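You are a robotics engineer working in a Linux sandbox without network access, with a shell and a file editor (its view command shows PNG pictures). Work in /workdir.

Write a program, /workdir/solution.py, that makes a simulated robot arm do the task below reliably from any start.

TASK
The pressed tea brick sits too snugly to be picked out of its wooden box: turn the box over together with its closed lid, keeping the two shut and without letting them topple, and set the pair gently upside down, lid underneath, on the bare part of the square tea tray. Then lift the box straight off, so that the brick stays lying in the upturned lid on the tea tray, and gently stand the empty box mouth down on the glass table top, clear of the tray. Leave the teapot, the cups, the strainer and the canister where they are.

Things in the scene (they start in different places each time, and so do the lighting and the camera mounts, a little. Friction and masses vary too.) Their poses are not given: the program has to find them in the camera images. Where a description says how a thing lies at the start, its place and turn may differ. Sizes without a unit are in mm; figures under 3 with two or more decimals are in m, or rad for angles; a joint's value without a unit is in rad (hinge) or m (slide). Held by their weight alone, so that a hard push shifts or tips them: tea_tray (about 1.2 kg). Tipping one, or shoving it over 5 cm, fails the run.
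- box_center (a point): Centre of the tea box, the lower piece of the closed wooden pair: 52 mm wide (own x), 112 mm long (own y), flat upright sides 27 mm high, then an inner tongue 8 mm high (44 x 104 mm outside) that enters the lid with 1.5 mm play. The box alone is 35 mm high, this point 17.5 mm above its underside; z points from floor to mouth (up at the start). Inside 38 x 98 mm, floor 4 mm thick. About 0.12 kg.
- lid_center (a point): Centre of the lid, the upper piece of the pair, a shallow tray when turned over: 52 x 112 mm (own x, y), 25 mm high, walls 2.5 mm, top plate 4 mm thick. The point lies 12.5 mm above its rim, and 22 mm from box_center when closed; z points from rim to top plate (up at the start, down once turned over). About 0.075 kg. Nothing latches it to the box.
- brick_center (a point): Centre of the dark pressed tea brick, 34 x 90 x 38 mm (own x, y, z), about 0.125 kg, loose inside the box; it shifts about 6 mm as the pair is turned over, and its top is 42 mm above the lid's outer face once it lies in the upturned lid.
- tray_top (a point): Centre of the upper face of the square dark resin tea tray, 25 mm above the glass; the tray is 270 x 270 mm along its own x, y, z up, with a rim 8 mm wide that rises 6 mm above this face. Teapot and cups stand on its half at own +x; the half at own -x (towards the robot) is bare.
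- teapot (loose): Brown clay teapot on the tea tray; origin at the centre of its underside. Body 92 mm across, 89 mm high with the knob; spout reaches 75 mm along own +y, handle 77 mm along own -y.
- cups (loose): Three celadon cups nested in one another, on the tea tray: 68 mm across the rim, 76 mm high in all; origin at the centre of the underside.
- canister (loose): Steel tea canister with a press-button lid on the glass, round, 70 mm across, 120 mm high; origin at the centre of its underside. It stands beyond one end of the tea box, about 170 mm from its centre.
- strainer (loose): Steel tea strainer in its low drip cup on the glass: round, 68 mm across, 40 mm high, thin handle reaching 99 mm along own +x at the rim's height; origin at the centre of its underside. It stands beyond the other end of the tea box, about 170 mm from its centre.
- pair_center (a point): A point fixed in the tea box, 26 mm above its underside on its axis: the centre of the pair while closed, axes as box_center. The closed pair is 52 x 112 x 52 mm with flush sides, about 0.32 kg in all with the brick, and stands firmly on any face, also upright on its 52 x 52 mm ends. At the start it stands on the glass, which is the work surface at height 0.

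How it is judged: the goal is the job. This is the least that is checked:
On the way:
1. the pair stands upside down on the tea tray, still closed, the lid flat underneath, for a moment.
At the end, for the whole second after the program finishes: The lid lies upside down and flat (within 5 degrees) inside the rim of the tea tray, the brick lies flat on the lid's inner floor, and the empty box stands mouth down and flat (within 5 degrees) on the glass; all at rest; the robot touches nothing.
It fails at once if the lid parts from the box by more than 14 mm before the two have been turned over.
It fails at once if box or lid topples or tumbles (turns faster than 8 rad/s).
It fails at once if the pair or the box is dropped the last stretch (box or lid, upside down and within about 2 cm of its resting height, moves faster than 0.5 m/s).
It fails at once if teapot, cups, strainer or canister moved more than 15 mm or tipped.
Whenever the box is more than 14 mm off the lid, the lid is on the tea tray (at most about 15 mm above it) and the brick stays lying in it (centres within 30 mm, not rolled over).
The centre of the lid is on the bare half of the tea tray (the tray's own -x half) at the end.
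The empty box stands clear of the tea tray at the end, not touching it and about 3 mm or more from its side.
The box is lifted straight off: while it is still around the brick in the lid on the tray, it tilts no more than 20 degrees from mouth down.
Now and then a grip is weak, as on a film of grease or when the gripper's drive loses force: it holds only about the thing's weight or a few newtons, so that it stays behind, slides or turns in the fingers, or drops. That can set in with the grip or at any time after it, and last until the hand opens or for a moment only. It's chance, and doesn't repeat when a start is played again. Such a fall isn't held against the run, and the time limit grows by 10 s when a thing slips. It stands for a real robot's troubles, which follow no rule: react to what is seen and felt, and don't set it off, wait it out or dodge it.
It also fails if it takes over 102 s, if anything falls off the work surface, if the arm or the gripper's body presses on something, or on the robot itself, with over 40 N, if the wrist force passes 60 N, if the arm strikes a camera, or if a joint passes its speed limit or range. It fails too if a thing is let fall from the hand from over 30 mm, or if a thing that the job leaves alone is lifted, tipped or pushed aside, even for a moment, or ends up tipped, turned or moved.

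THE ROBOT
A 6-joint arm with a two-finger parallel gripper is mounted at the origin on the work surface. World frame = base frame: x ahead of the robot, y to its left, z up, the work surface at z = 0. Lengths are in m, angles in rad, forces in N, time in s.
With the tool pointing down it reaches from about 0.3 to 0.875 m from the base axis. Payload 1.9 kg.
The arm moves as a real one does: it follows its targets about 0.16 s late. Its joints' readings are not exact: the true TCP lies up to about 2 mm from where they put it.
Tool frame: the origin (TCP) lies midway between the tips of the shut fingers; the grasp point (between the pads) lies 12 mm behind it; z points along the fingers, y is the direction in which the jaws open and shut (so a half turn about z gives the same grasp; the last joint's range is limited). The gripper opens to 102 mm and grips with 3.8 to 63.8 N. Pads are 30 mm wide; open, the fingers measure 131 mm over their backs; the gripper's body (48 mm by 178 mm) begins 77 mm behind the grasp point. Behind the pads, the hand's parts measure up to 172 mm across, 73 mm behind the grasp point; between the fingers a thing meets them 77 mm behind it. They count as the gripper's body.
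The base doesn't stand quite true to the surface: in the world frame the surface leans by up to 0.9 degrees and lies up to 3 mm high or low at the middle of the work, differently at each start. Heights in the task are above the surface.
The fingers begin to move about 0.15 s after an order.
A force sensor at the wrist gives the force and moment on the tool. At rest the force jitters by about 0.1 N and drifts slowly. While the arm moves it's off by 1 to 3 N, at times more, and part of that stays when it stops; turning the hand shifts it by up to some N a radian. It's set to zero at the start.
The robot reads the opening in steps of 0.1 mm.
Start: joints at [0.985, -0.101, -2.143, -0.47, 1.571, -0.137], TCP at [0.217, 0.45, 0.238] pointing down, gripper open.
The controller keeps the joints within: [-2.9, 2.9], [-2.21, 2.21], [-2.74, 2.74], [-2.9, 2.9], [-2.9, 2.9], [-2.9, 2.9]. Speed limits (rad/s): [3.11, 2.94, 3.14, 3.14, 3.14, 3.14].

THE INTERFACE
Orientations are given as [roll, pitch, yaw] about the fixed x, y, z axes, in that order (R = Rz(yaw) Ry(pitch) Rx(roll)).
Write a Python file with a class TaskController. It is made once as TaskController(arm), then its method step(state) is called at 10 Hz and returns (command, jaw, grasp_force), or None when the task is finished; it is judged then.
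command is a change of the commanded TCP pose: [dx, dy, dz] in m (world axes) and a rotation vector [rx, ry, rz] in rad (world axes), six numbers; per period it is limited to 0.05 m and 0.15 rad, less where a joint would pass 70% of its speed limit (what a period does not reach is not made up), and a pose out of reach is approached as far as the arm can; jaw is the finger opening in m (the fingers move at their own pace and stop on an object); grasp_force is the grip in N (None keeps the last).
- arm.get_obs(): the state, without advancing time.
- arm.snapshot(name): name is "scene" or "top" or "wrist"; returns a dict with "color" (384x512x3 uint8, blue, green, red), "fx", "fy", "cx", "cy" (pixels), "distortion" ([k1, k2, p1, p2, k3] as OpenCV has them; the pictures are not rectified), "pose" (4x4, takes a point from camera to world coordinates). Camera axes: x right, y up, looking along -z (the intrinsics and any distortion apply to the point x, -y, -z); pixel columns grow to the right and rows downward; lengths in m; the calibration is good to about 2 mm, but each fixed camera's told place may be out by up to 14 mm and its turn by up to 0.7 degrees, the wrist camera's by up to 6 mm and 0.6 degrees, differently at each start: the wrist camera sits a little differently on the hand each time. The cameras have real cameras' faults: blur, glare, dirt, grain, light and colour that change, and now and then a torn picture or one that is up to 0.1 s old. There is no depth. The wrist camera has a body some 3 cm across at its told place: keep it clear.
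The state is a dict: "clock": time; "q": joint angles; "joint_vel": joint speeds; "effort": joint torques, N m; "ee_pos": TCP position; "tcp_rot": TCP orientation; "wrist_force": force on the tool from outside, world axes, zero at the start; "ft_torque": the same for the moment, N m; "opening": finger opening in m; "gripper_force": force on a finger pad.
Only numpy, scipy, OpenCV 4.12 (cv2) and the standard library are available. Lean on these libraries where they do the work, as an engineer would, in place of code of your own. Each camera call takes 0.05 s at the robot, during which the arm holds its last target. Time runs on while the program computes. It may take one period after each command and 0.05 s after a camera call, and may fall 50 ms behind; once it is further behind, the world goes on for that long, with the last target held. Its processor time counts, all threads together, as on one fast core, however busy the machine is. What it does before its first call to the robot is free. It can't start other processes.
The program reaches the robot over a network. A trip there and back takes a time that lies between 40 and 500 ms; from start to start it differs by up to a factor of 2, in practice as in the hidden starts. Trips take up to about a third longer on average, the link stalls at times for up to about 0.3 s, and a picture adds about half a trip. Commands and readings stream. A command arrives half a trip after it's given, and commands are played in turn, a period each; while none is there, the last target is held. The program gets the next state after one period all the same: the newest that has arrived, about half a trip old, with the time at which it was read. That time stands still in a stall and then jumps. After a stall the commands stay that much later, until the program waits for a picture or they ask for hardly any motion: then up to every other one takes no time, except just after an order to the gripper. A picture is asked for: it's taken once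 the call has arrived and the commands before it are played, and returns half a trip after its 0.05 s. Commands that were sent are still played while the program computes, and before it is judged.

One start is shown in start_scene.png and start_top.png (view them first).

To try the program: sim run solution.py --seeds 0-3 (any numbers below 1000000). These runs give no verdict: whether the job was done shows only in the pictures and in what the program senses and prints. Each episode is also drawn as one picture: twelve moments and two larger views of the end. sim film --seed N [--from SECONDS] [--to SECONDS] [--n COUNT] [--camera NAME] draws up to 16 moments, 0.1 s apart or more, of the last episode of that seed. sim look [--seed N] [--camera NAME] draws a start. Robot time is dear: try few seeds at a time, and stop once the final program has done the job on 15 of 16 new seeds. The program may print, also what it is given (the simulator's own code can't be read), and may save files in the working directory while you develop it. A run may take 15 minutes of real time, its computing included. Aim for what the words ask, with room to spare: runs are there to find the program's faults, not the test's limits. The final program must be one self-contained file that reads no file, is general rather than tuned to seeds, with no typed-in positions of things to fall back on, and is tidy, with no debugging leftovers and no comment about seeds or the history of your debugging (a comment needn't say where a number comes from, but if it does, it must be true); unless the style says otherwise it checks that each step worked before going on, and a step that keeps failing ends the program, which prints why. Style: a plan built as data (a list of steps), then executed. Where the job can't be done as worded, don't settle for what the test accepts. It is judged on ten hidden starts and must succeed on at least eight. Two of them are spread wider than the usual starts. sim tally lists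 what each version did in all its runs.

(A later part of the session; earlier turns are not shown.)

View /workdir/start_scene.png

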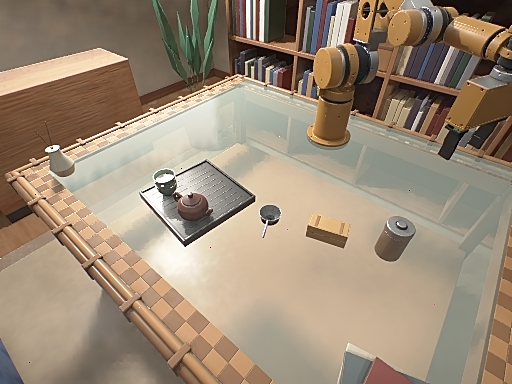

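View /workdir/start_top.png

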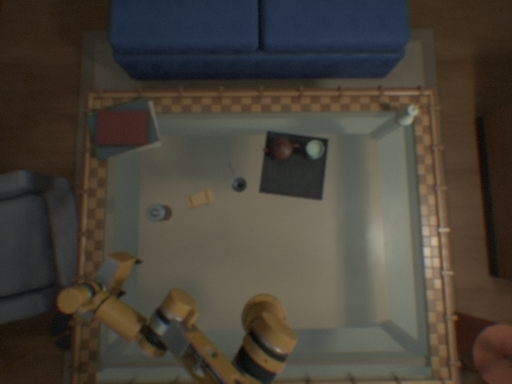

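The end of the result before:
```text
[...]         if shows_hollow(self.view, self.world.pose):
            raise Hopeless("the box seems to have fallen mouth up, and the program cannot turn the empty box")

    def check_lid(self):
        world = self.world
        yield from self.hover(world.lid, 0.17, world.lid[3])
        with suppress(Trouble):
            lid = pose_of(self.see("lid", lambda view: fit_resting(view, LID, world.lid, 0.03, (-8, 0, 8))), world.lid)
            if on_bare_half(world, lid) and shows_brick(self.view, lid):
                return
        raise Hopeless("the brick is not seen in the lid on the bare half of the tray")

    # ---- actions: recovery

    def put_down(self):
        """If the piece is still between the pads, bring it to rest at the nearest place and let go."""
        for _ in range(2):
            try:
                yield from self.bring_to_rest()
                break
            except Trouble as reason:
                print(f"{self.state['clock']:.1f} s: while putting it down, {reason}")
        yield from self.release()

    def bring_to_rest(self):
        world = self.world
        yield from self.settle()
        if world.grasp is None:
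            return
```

```bash
cd /workdir && sed -n 1320,1360p solution.py; awk 'length>130{print FILENAME": "FNR": "length}' solution.py; python3 - <<'E'
import ast,re
src=open('solution.py').read()
t=ast.parse(src)
names=set()
for n in ast.walk(t):
    if isinstance(n,(ast.FunctionDef,ast.ClassDef)): names.add(n.name)
    if isinstance(n,ast.Name) and isinstance(n.ctx,ast.Store): names.add(n.id)
    if isinstance(n,ast.alias): names.add(n.asname or n.name)
for n in sorted(names):
    if len(re.findall(r'\b'+re.escape(n)+r'\b',src))<2: print('unused',n)
E
```

```bash
cd /workdir && sim run solution.py --seeds 100-103; ls -t pics | head
```

```text
            return
        world.pose = self.held_pose(self.hand)
        if not self.holds_something():
            return
        self.has_slipped()
        refuge = world.resting(world.piece, choose_refuge(world))
        if travel(world.pose, refuge) > 0.001:
            poses = world.best_route(world.pose, refuge)
            yield from self.follow(offset(poses, *world.grasp), LADEN)
            world.pose = poses[-1]
        if world.pose[2] - refuge[2] > 0.0025 or abs(world.pose[4] - refuge[4]) > TILT_LIMIT[PAIR] / 2:
            yield from self.set_down()

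    def find_again(self):
        """Look from above for the piece, however it has come to rest."""
        world = self.world
        last = world.pose
        yield from self.follow([raised(self.hand, max(0.12 - self.hand[2], 0))], NEAR)
        yield from self.hover(last, 0.2, self.hand[3])
        pose = pose_of(self.see(world.piece.name, lambda view: find_fallen(view, world)), last)
        if world.piece is BOX:
            tilt = wrap(pose[4] - LID_DOWN)
            pose[4] = LID_DOWN + tilt * (abs(tilt) > TILT_LIMIT[PAIR])
        elif abs(np.sin(pose[4])) > 0.5:
            pose[3:] = aligned(pose[3], last[3], ways=4), ON_END
        else:
            pose[4] = LID_UP if shows_stripes(self.view, pose) else LID_DOWN
        if max(world.tray_gaps(world.piece, pose)) > 0.005 and world.lid_gap(pose) > 0.005:
            pose = world.resting(world.piece, pitched(pose, rest_pitch(pose[4])))
        world.pose = pose
solution.py: 247: 132
solution.py: 529: 132
```

```text
seed 100: ran (53.53 s, 0.94 s of it while the program computed)
  peaks (forces smoothed over 0.04 s; joint_speed as a share of its limit): {'wrist_N': 9.37, 'joint_speed': 0.48}
  printed:
    52.0 s: done
seed 101: ran (76.15 s, 2.06 s of it while the program computed)
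  peaks (forces smoothed over 0.04 s; joint_speed as a share of its limit): {'wrist_N': 12.47, 'joint_speed': 0.47}
  printed:
    14.1 s: could not lift the pair: the grip has gone weak
    36.3 s: could not carry the pair over the tray: its weight has left the hand
    74.5 s: done
seed 102: ran (50.56 s, 0.72 s of it while the program computed)
  peaks (forces smoothed over 0.04 s; joint_speed as a share of its limit): {'wrist_N': 10.77, 'joint_speed': 0.46}
  printed:
    49.0 s: done
seed 103: ran (60.28 s, 2.8 s of it while the program computed)
  peaks (forces smoothed over 0.04 s; joint_speed as a share of its limit): {'wrist_N': 16.17, 'joint_speed': 0.47}
  printed:
    58.6 s: done
seed 100 drawn, picture: /workdir/pics/film_37_100.png
seed 101 drawn, picture: /workdir/pics/film_37_101.png
seed 102 drawn, picture: /workdir/pics/film_37_102.png
seed 103 drawn, picture: /workdir/pics/film_37_103.png
4 run
film_37_103.png
film_37_102.png
film_37_101.png
film_37_100.png
film_33_11.png
film_33_10.png
film_31_4.png
film_31_3.png
part_1_8.png
part_0_3.png
```

View /workdir/pics/film_37_100.png

View /workdir/pics/film_37_101.png

View /workdir/pics/film_37_102.png

View /workdir/pics/film_37_103.png

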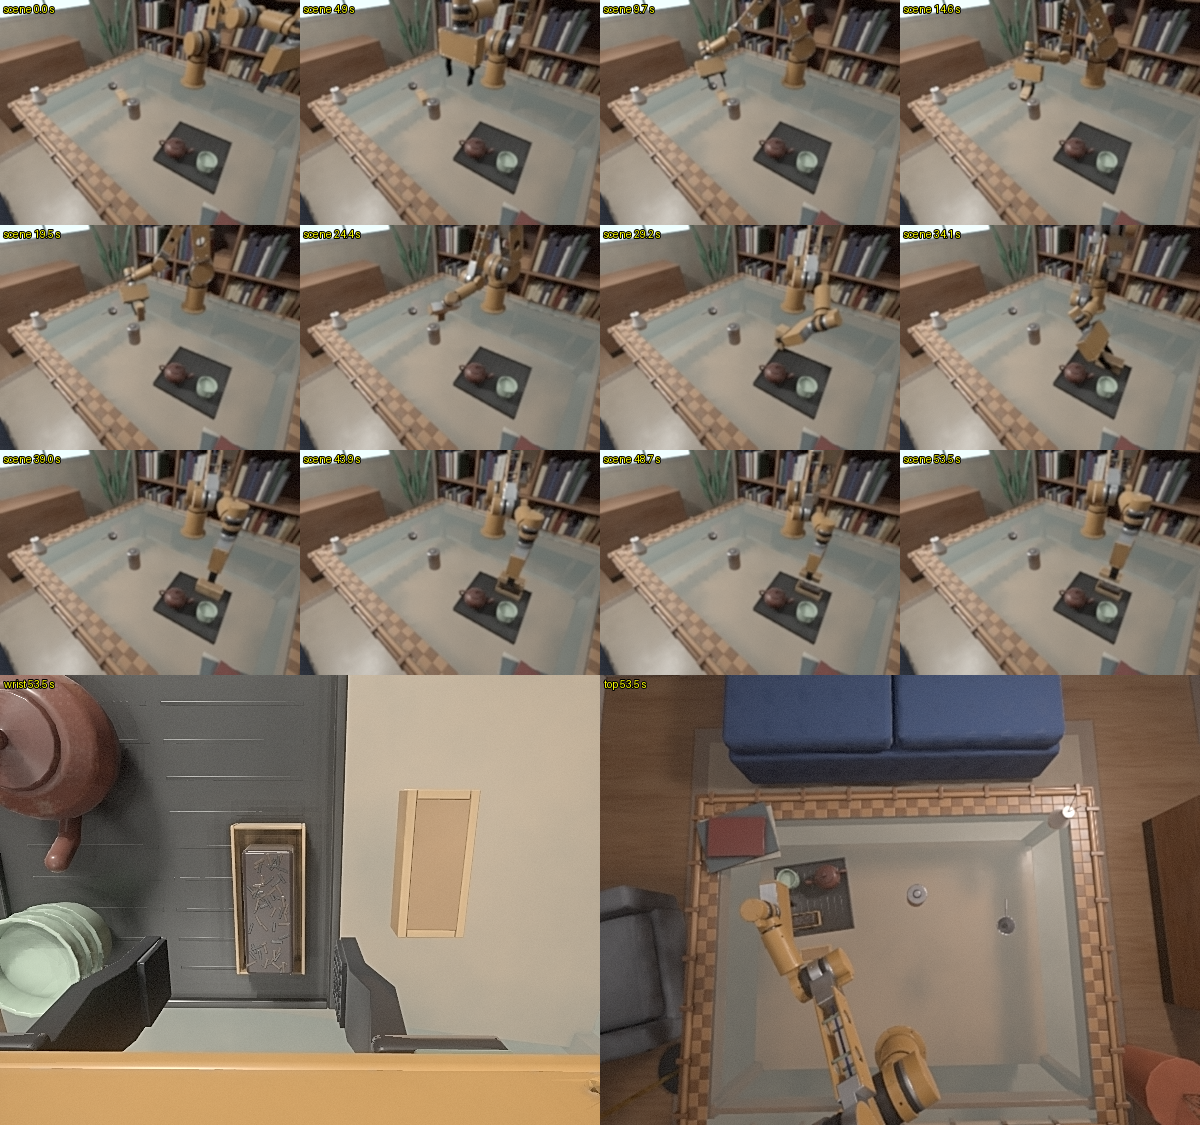

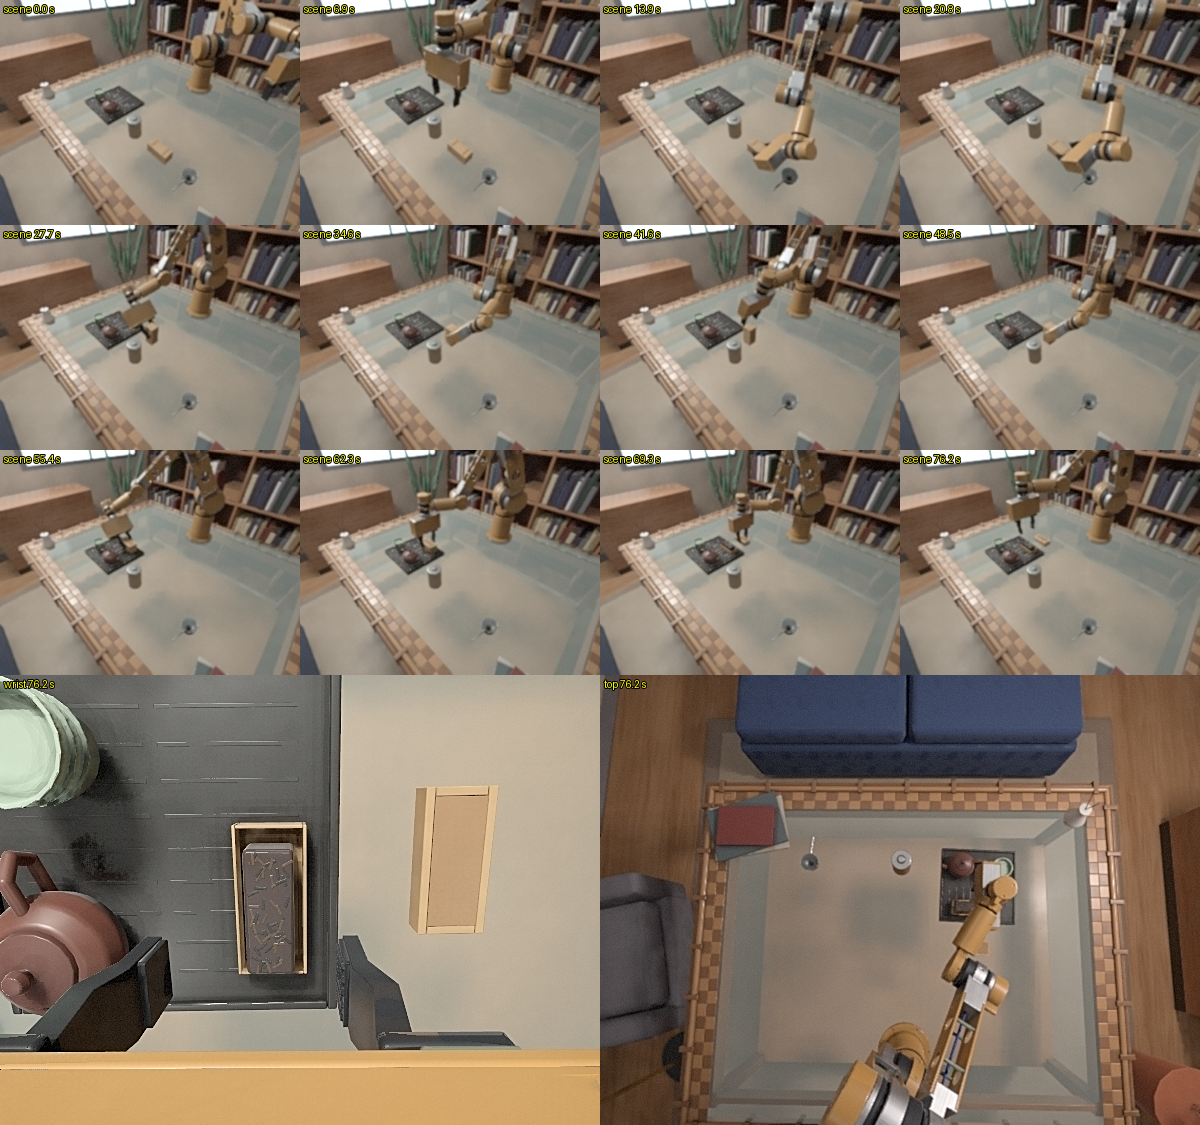

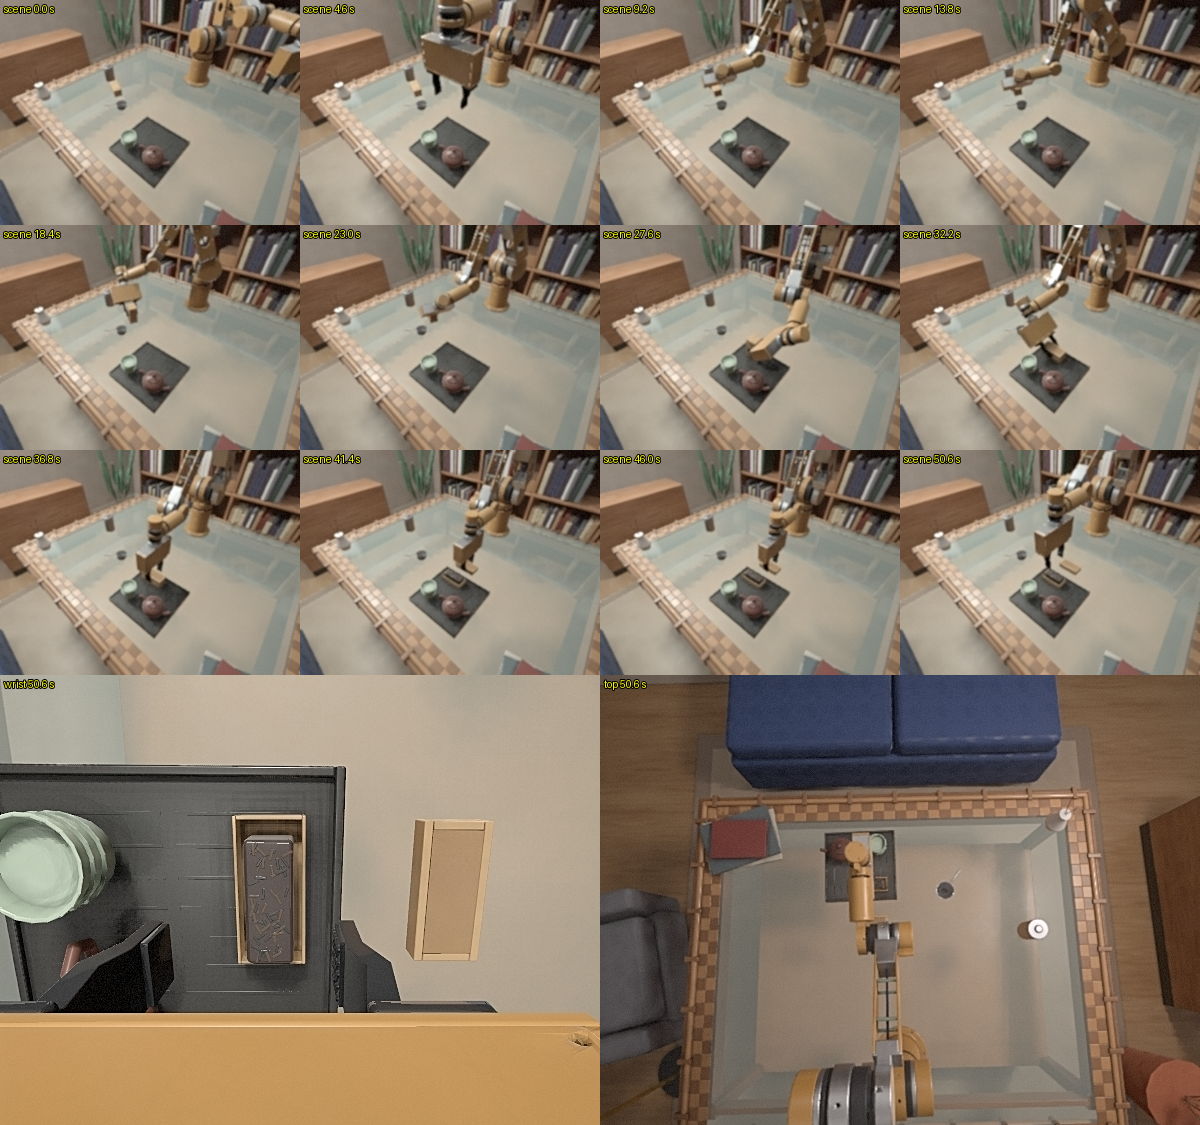

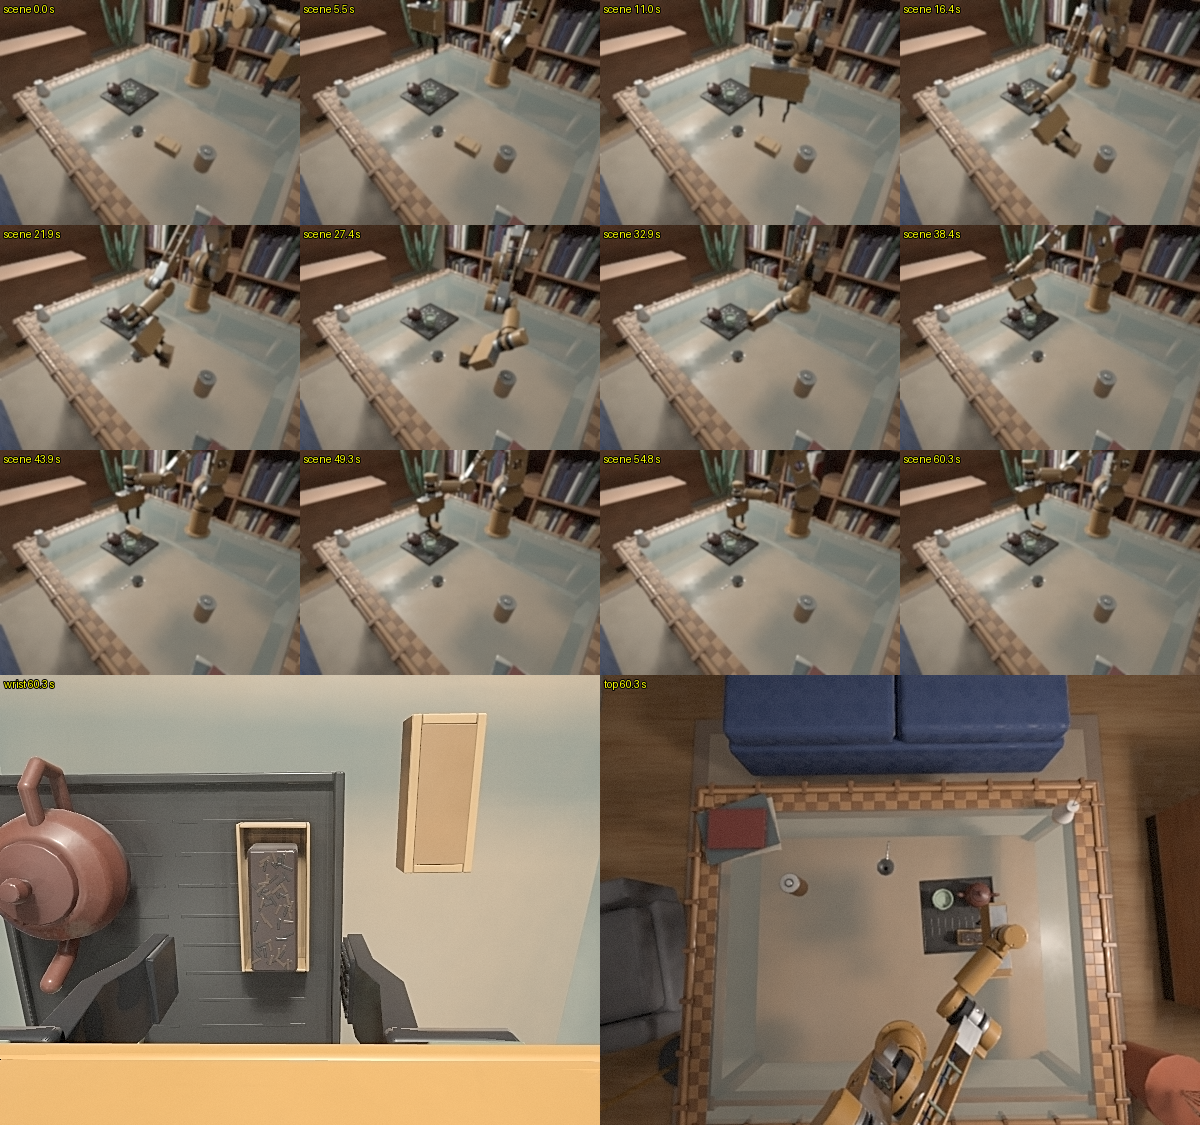

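```bash
cd /workdir && sim film --seed 101 --from 33 --to 39 --n 16 --camera wrist
```

```text
picture: /workdir/pics/part_2_101.png
```

View /workdir/pics/part_2_101.png

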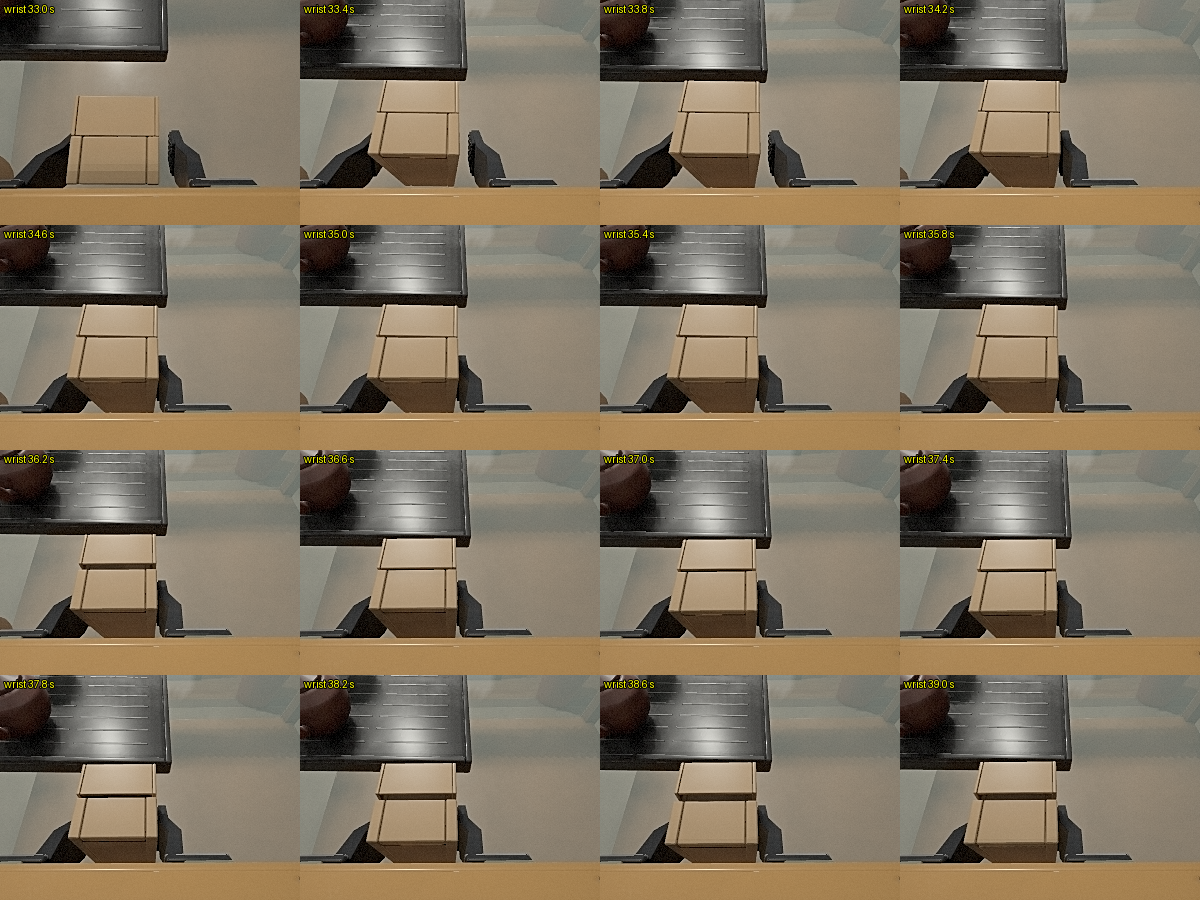

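```bash
cd /workdir && sim film --seed 101 --from 39 --to 58 --n 16 --camera wrist
```

```text
picture: /workdir/pics/part_3_101.png
```

View /workdir/pics/part_3_101.png

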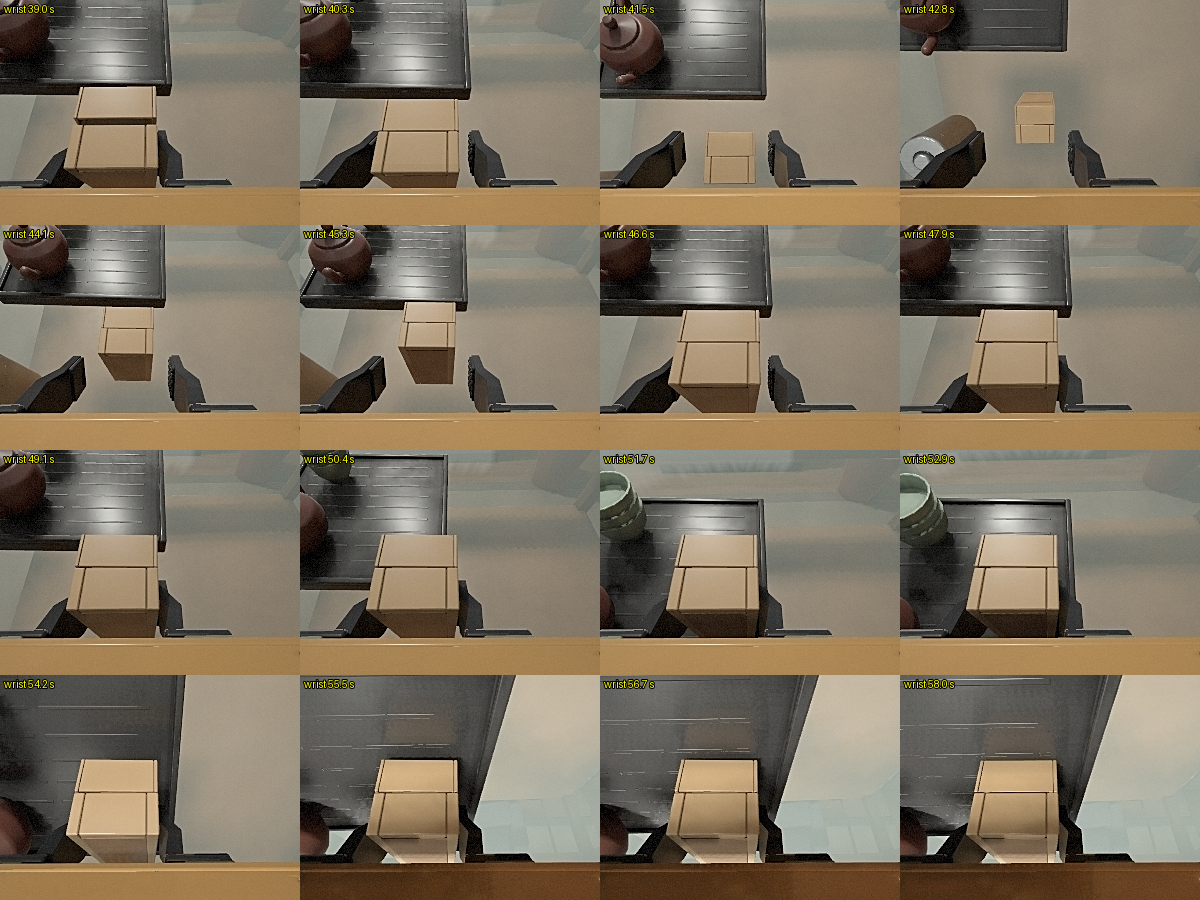

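```bash
cd /workdir && sim run solution.py --seeds 104-107
```

```text
seed 104: ran (52.08 s, 0.77 s of it while the program computed)
  peaks (forces smoothed over 0.04 s; joint_speed as a share of its limit): {'wrist_N': 9.86, 'joint_speed': 0.48}
  printed:
    50.4 s: done
seed 105: ran (51.78 s, 1.5 s of it while the program computed)
  peaks (forces smoothed over 0.04 s; joint_speed as a share of its limit): {'wrist_N': 16.04, 'joint_speed': 0.43}
  printed:
    50.2 s: done
seed 106: ran (53.77 s, 0.75 s of it while the program computed)
  peaks (forces smoothed over 0.04 s; joint_speed as a share of its limit): {'wrist_N': 12.01, 'joint_speed': 0.47}
  printed:
    52.2 s: done
seed 107: ran (51.3 s, 0.7 s of it while the program computed)
  peaks (forces smoothed over 0.04 s; joint_speed as a share of its limit): {'wrist_N': 10.42, 'joint_speed': 0.47}
  printed:
    49.7 s: done
seed 104 drawn, picture: /workdir/pics/film_41_104.png
seed 105 drawn, picture: /workdir/pics/film_41_105.png
seed 106 drawn, picture: /workdir/pics/film_41_106.png
seed 107 drawn, picture: /workdir/pics/film_41_107.png
4 run
```

View /workdir/pics/film_41_104.png

View /workdir/pics/film_41_105.png

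View /workdir/pics/film_41_106.png

View /workdir/pics/film_41_107.png

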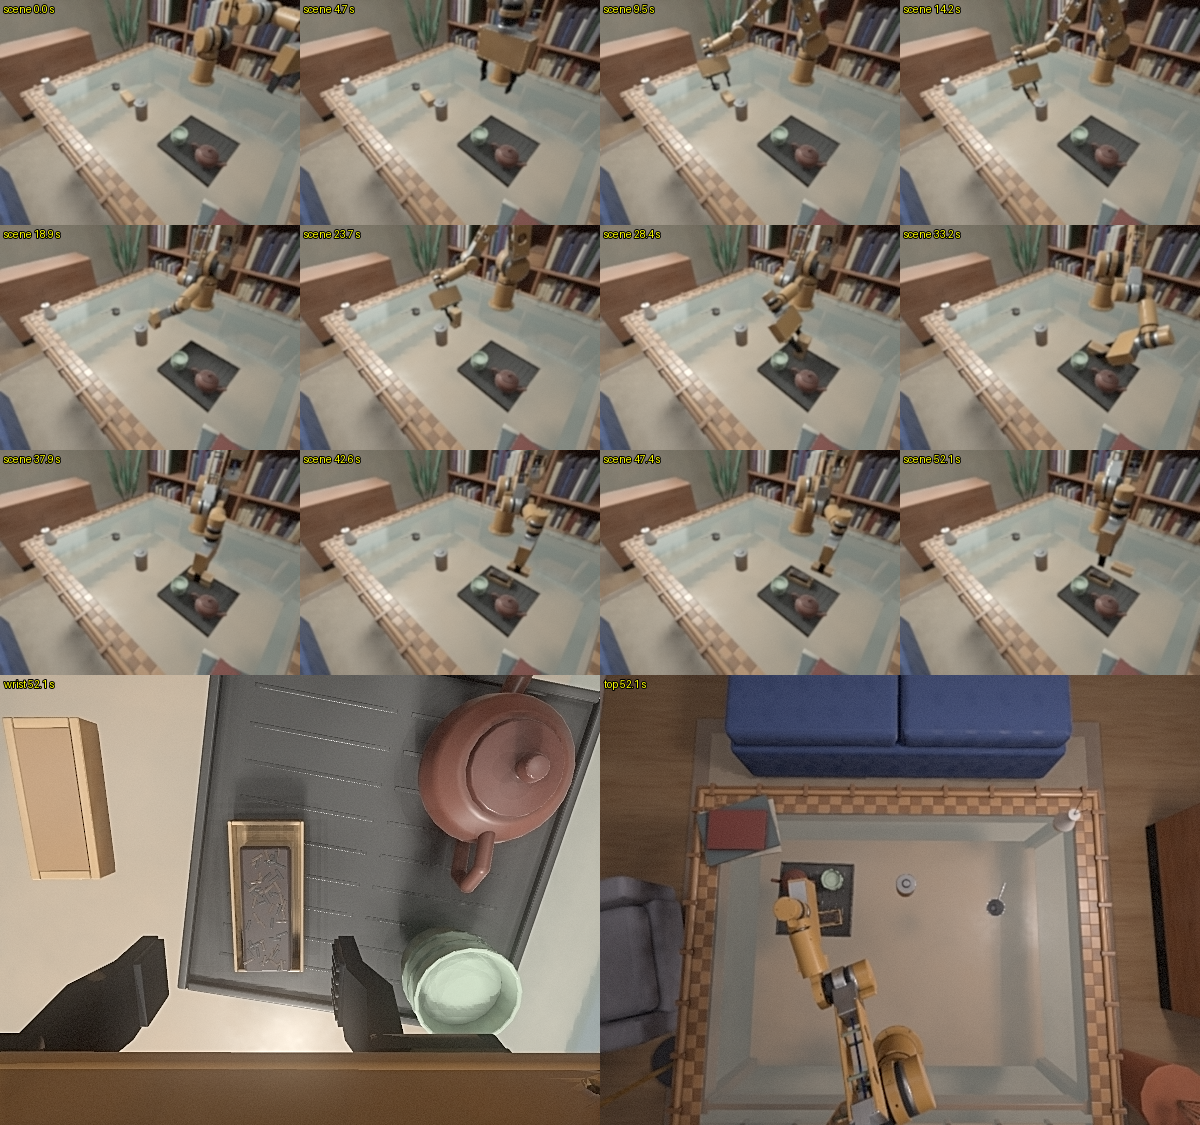

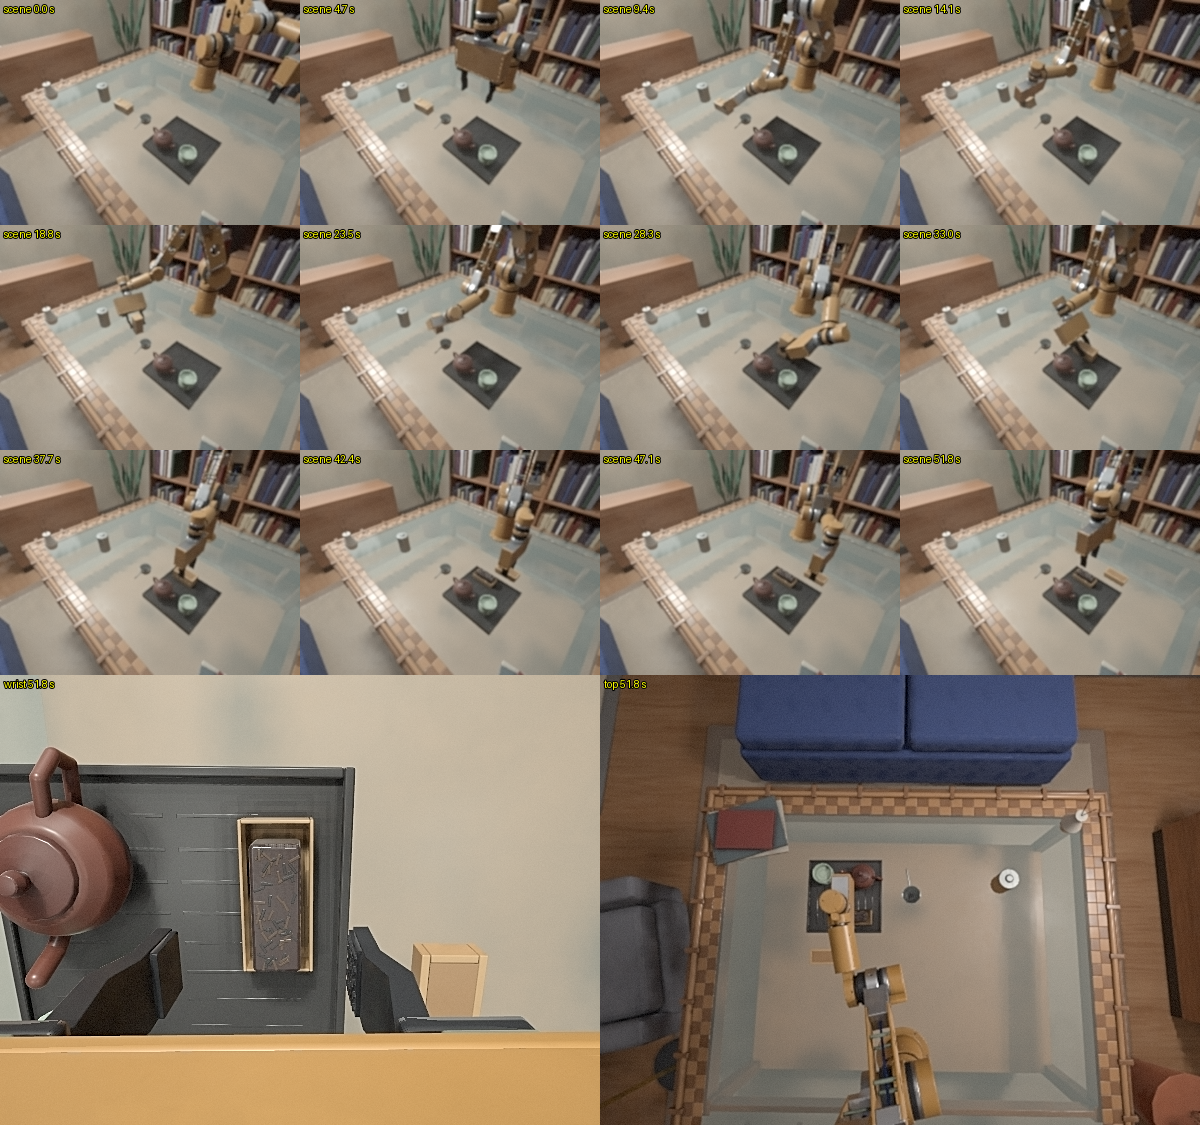

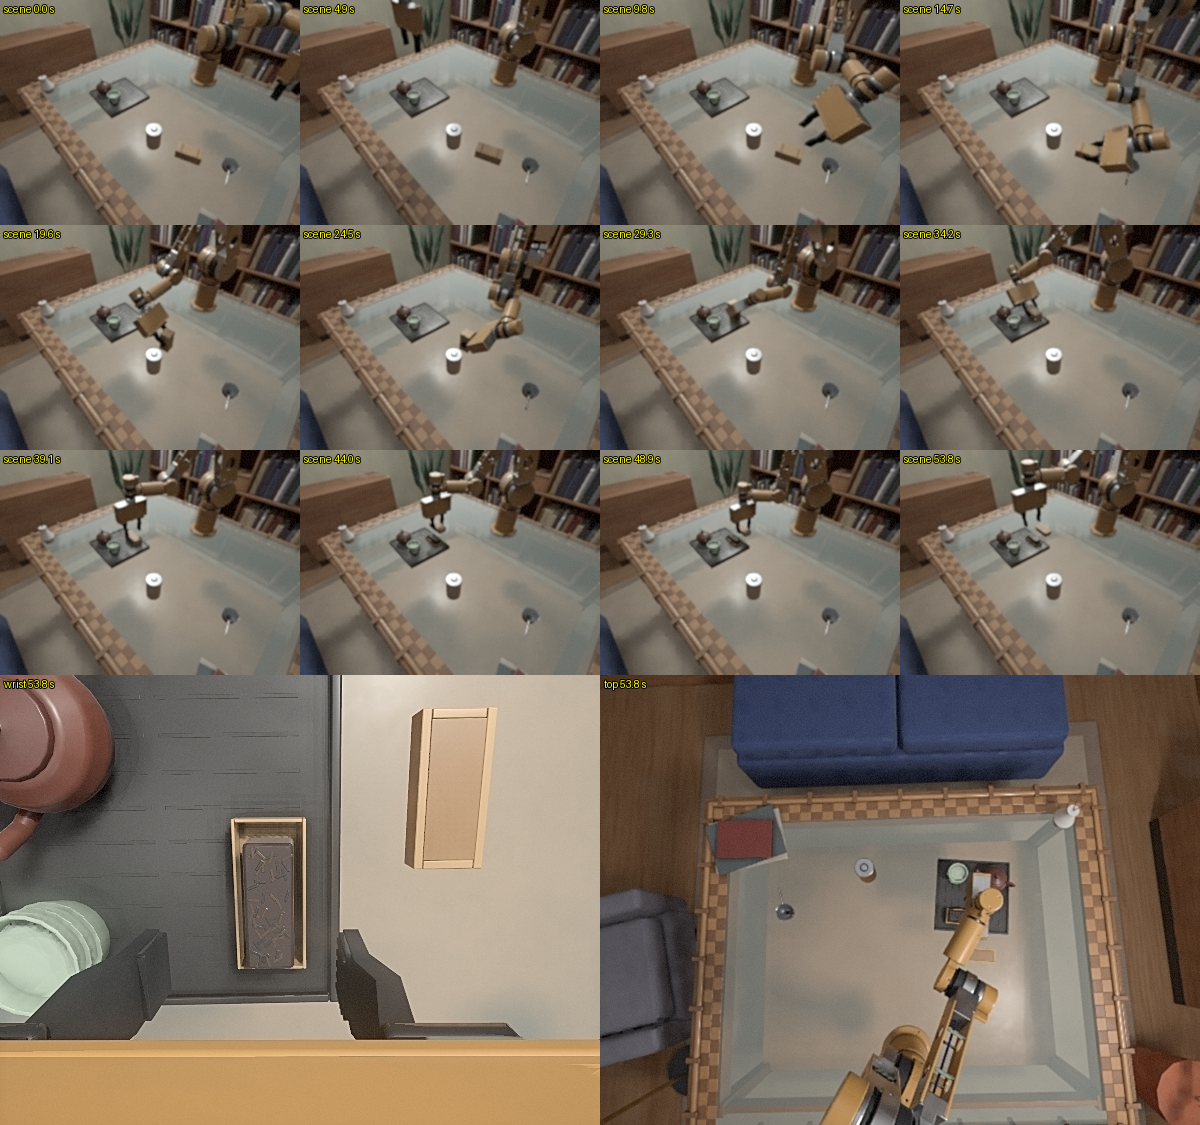

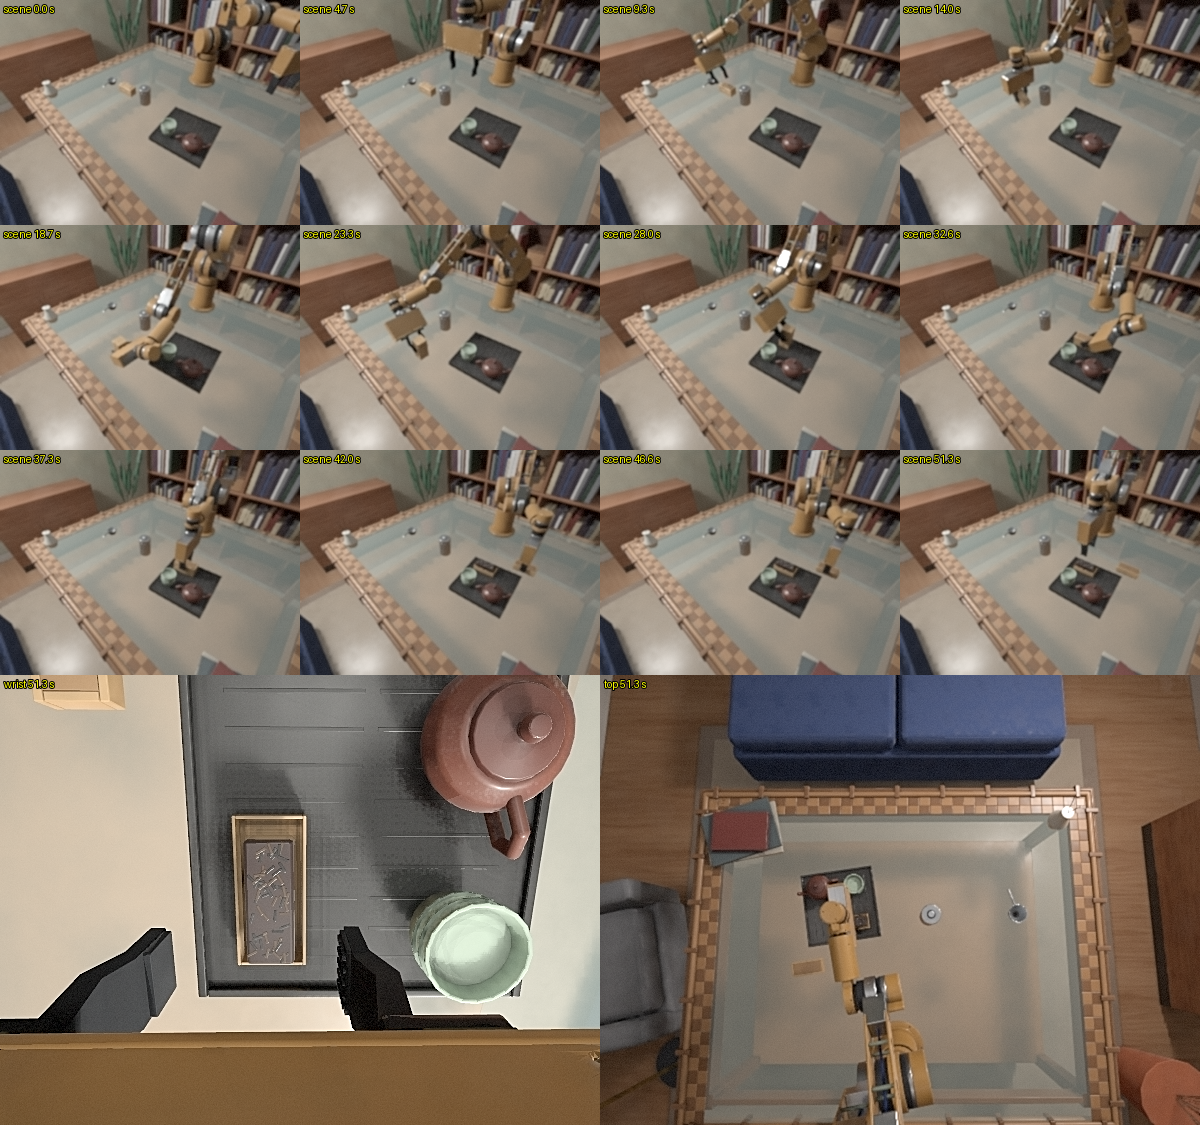

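```bash
cd /workdir && sim film --seed 107 --from 13 --to 29 --n 16 --camera scene; sim film --seed 107 --from 13 --to 29 --n 16 --camera top
```

```text
picture: /workdir/pics/part_4_107.png
picture: /workdir/pics/part_5_107.png
```

View /workdir/pics/part_4_107.png

View /workdir/pics/part_5_107.png

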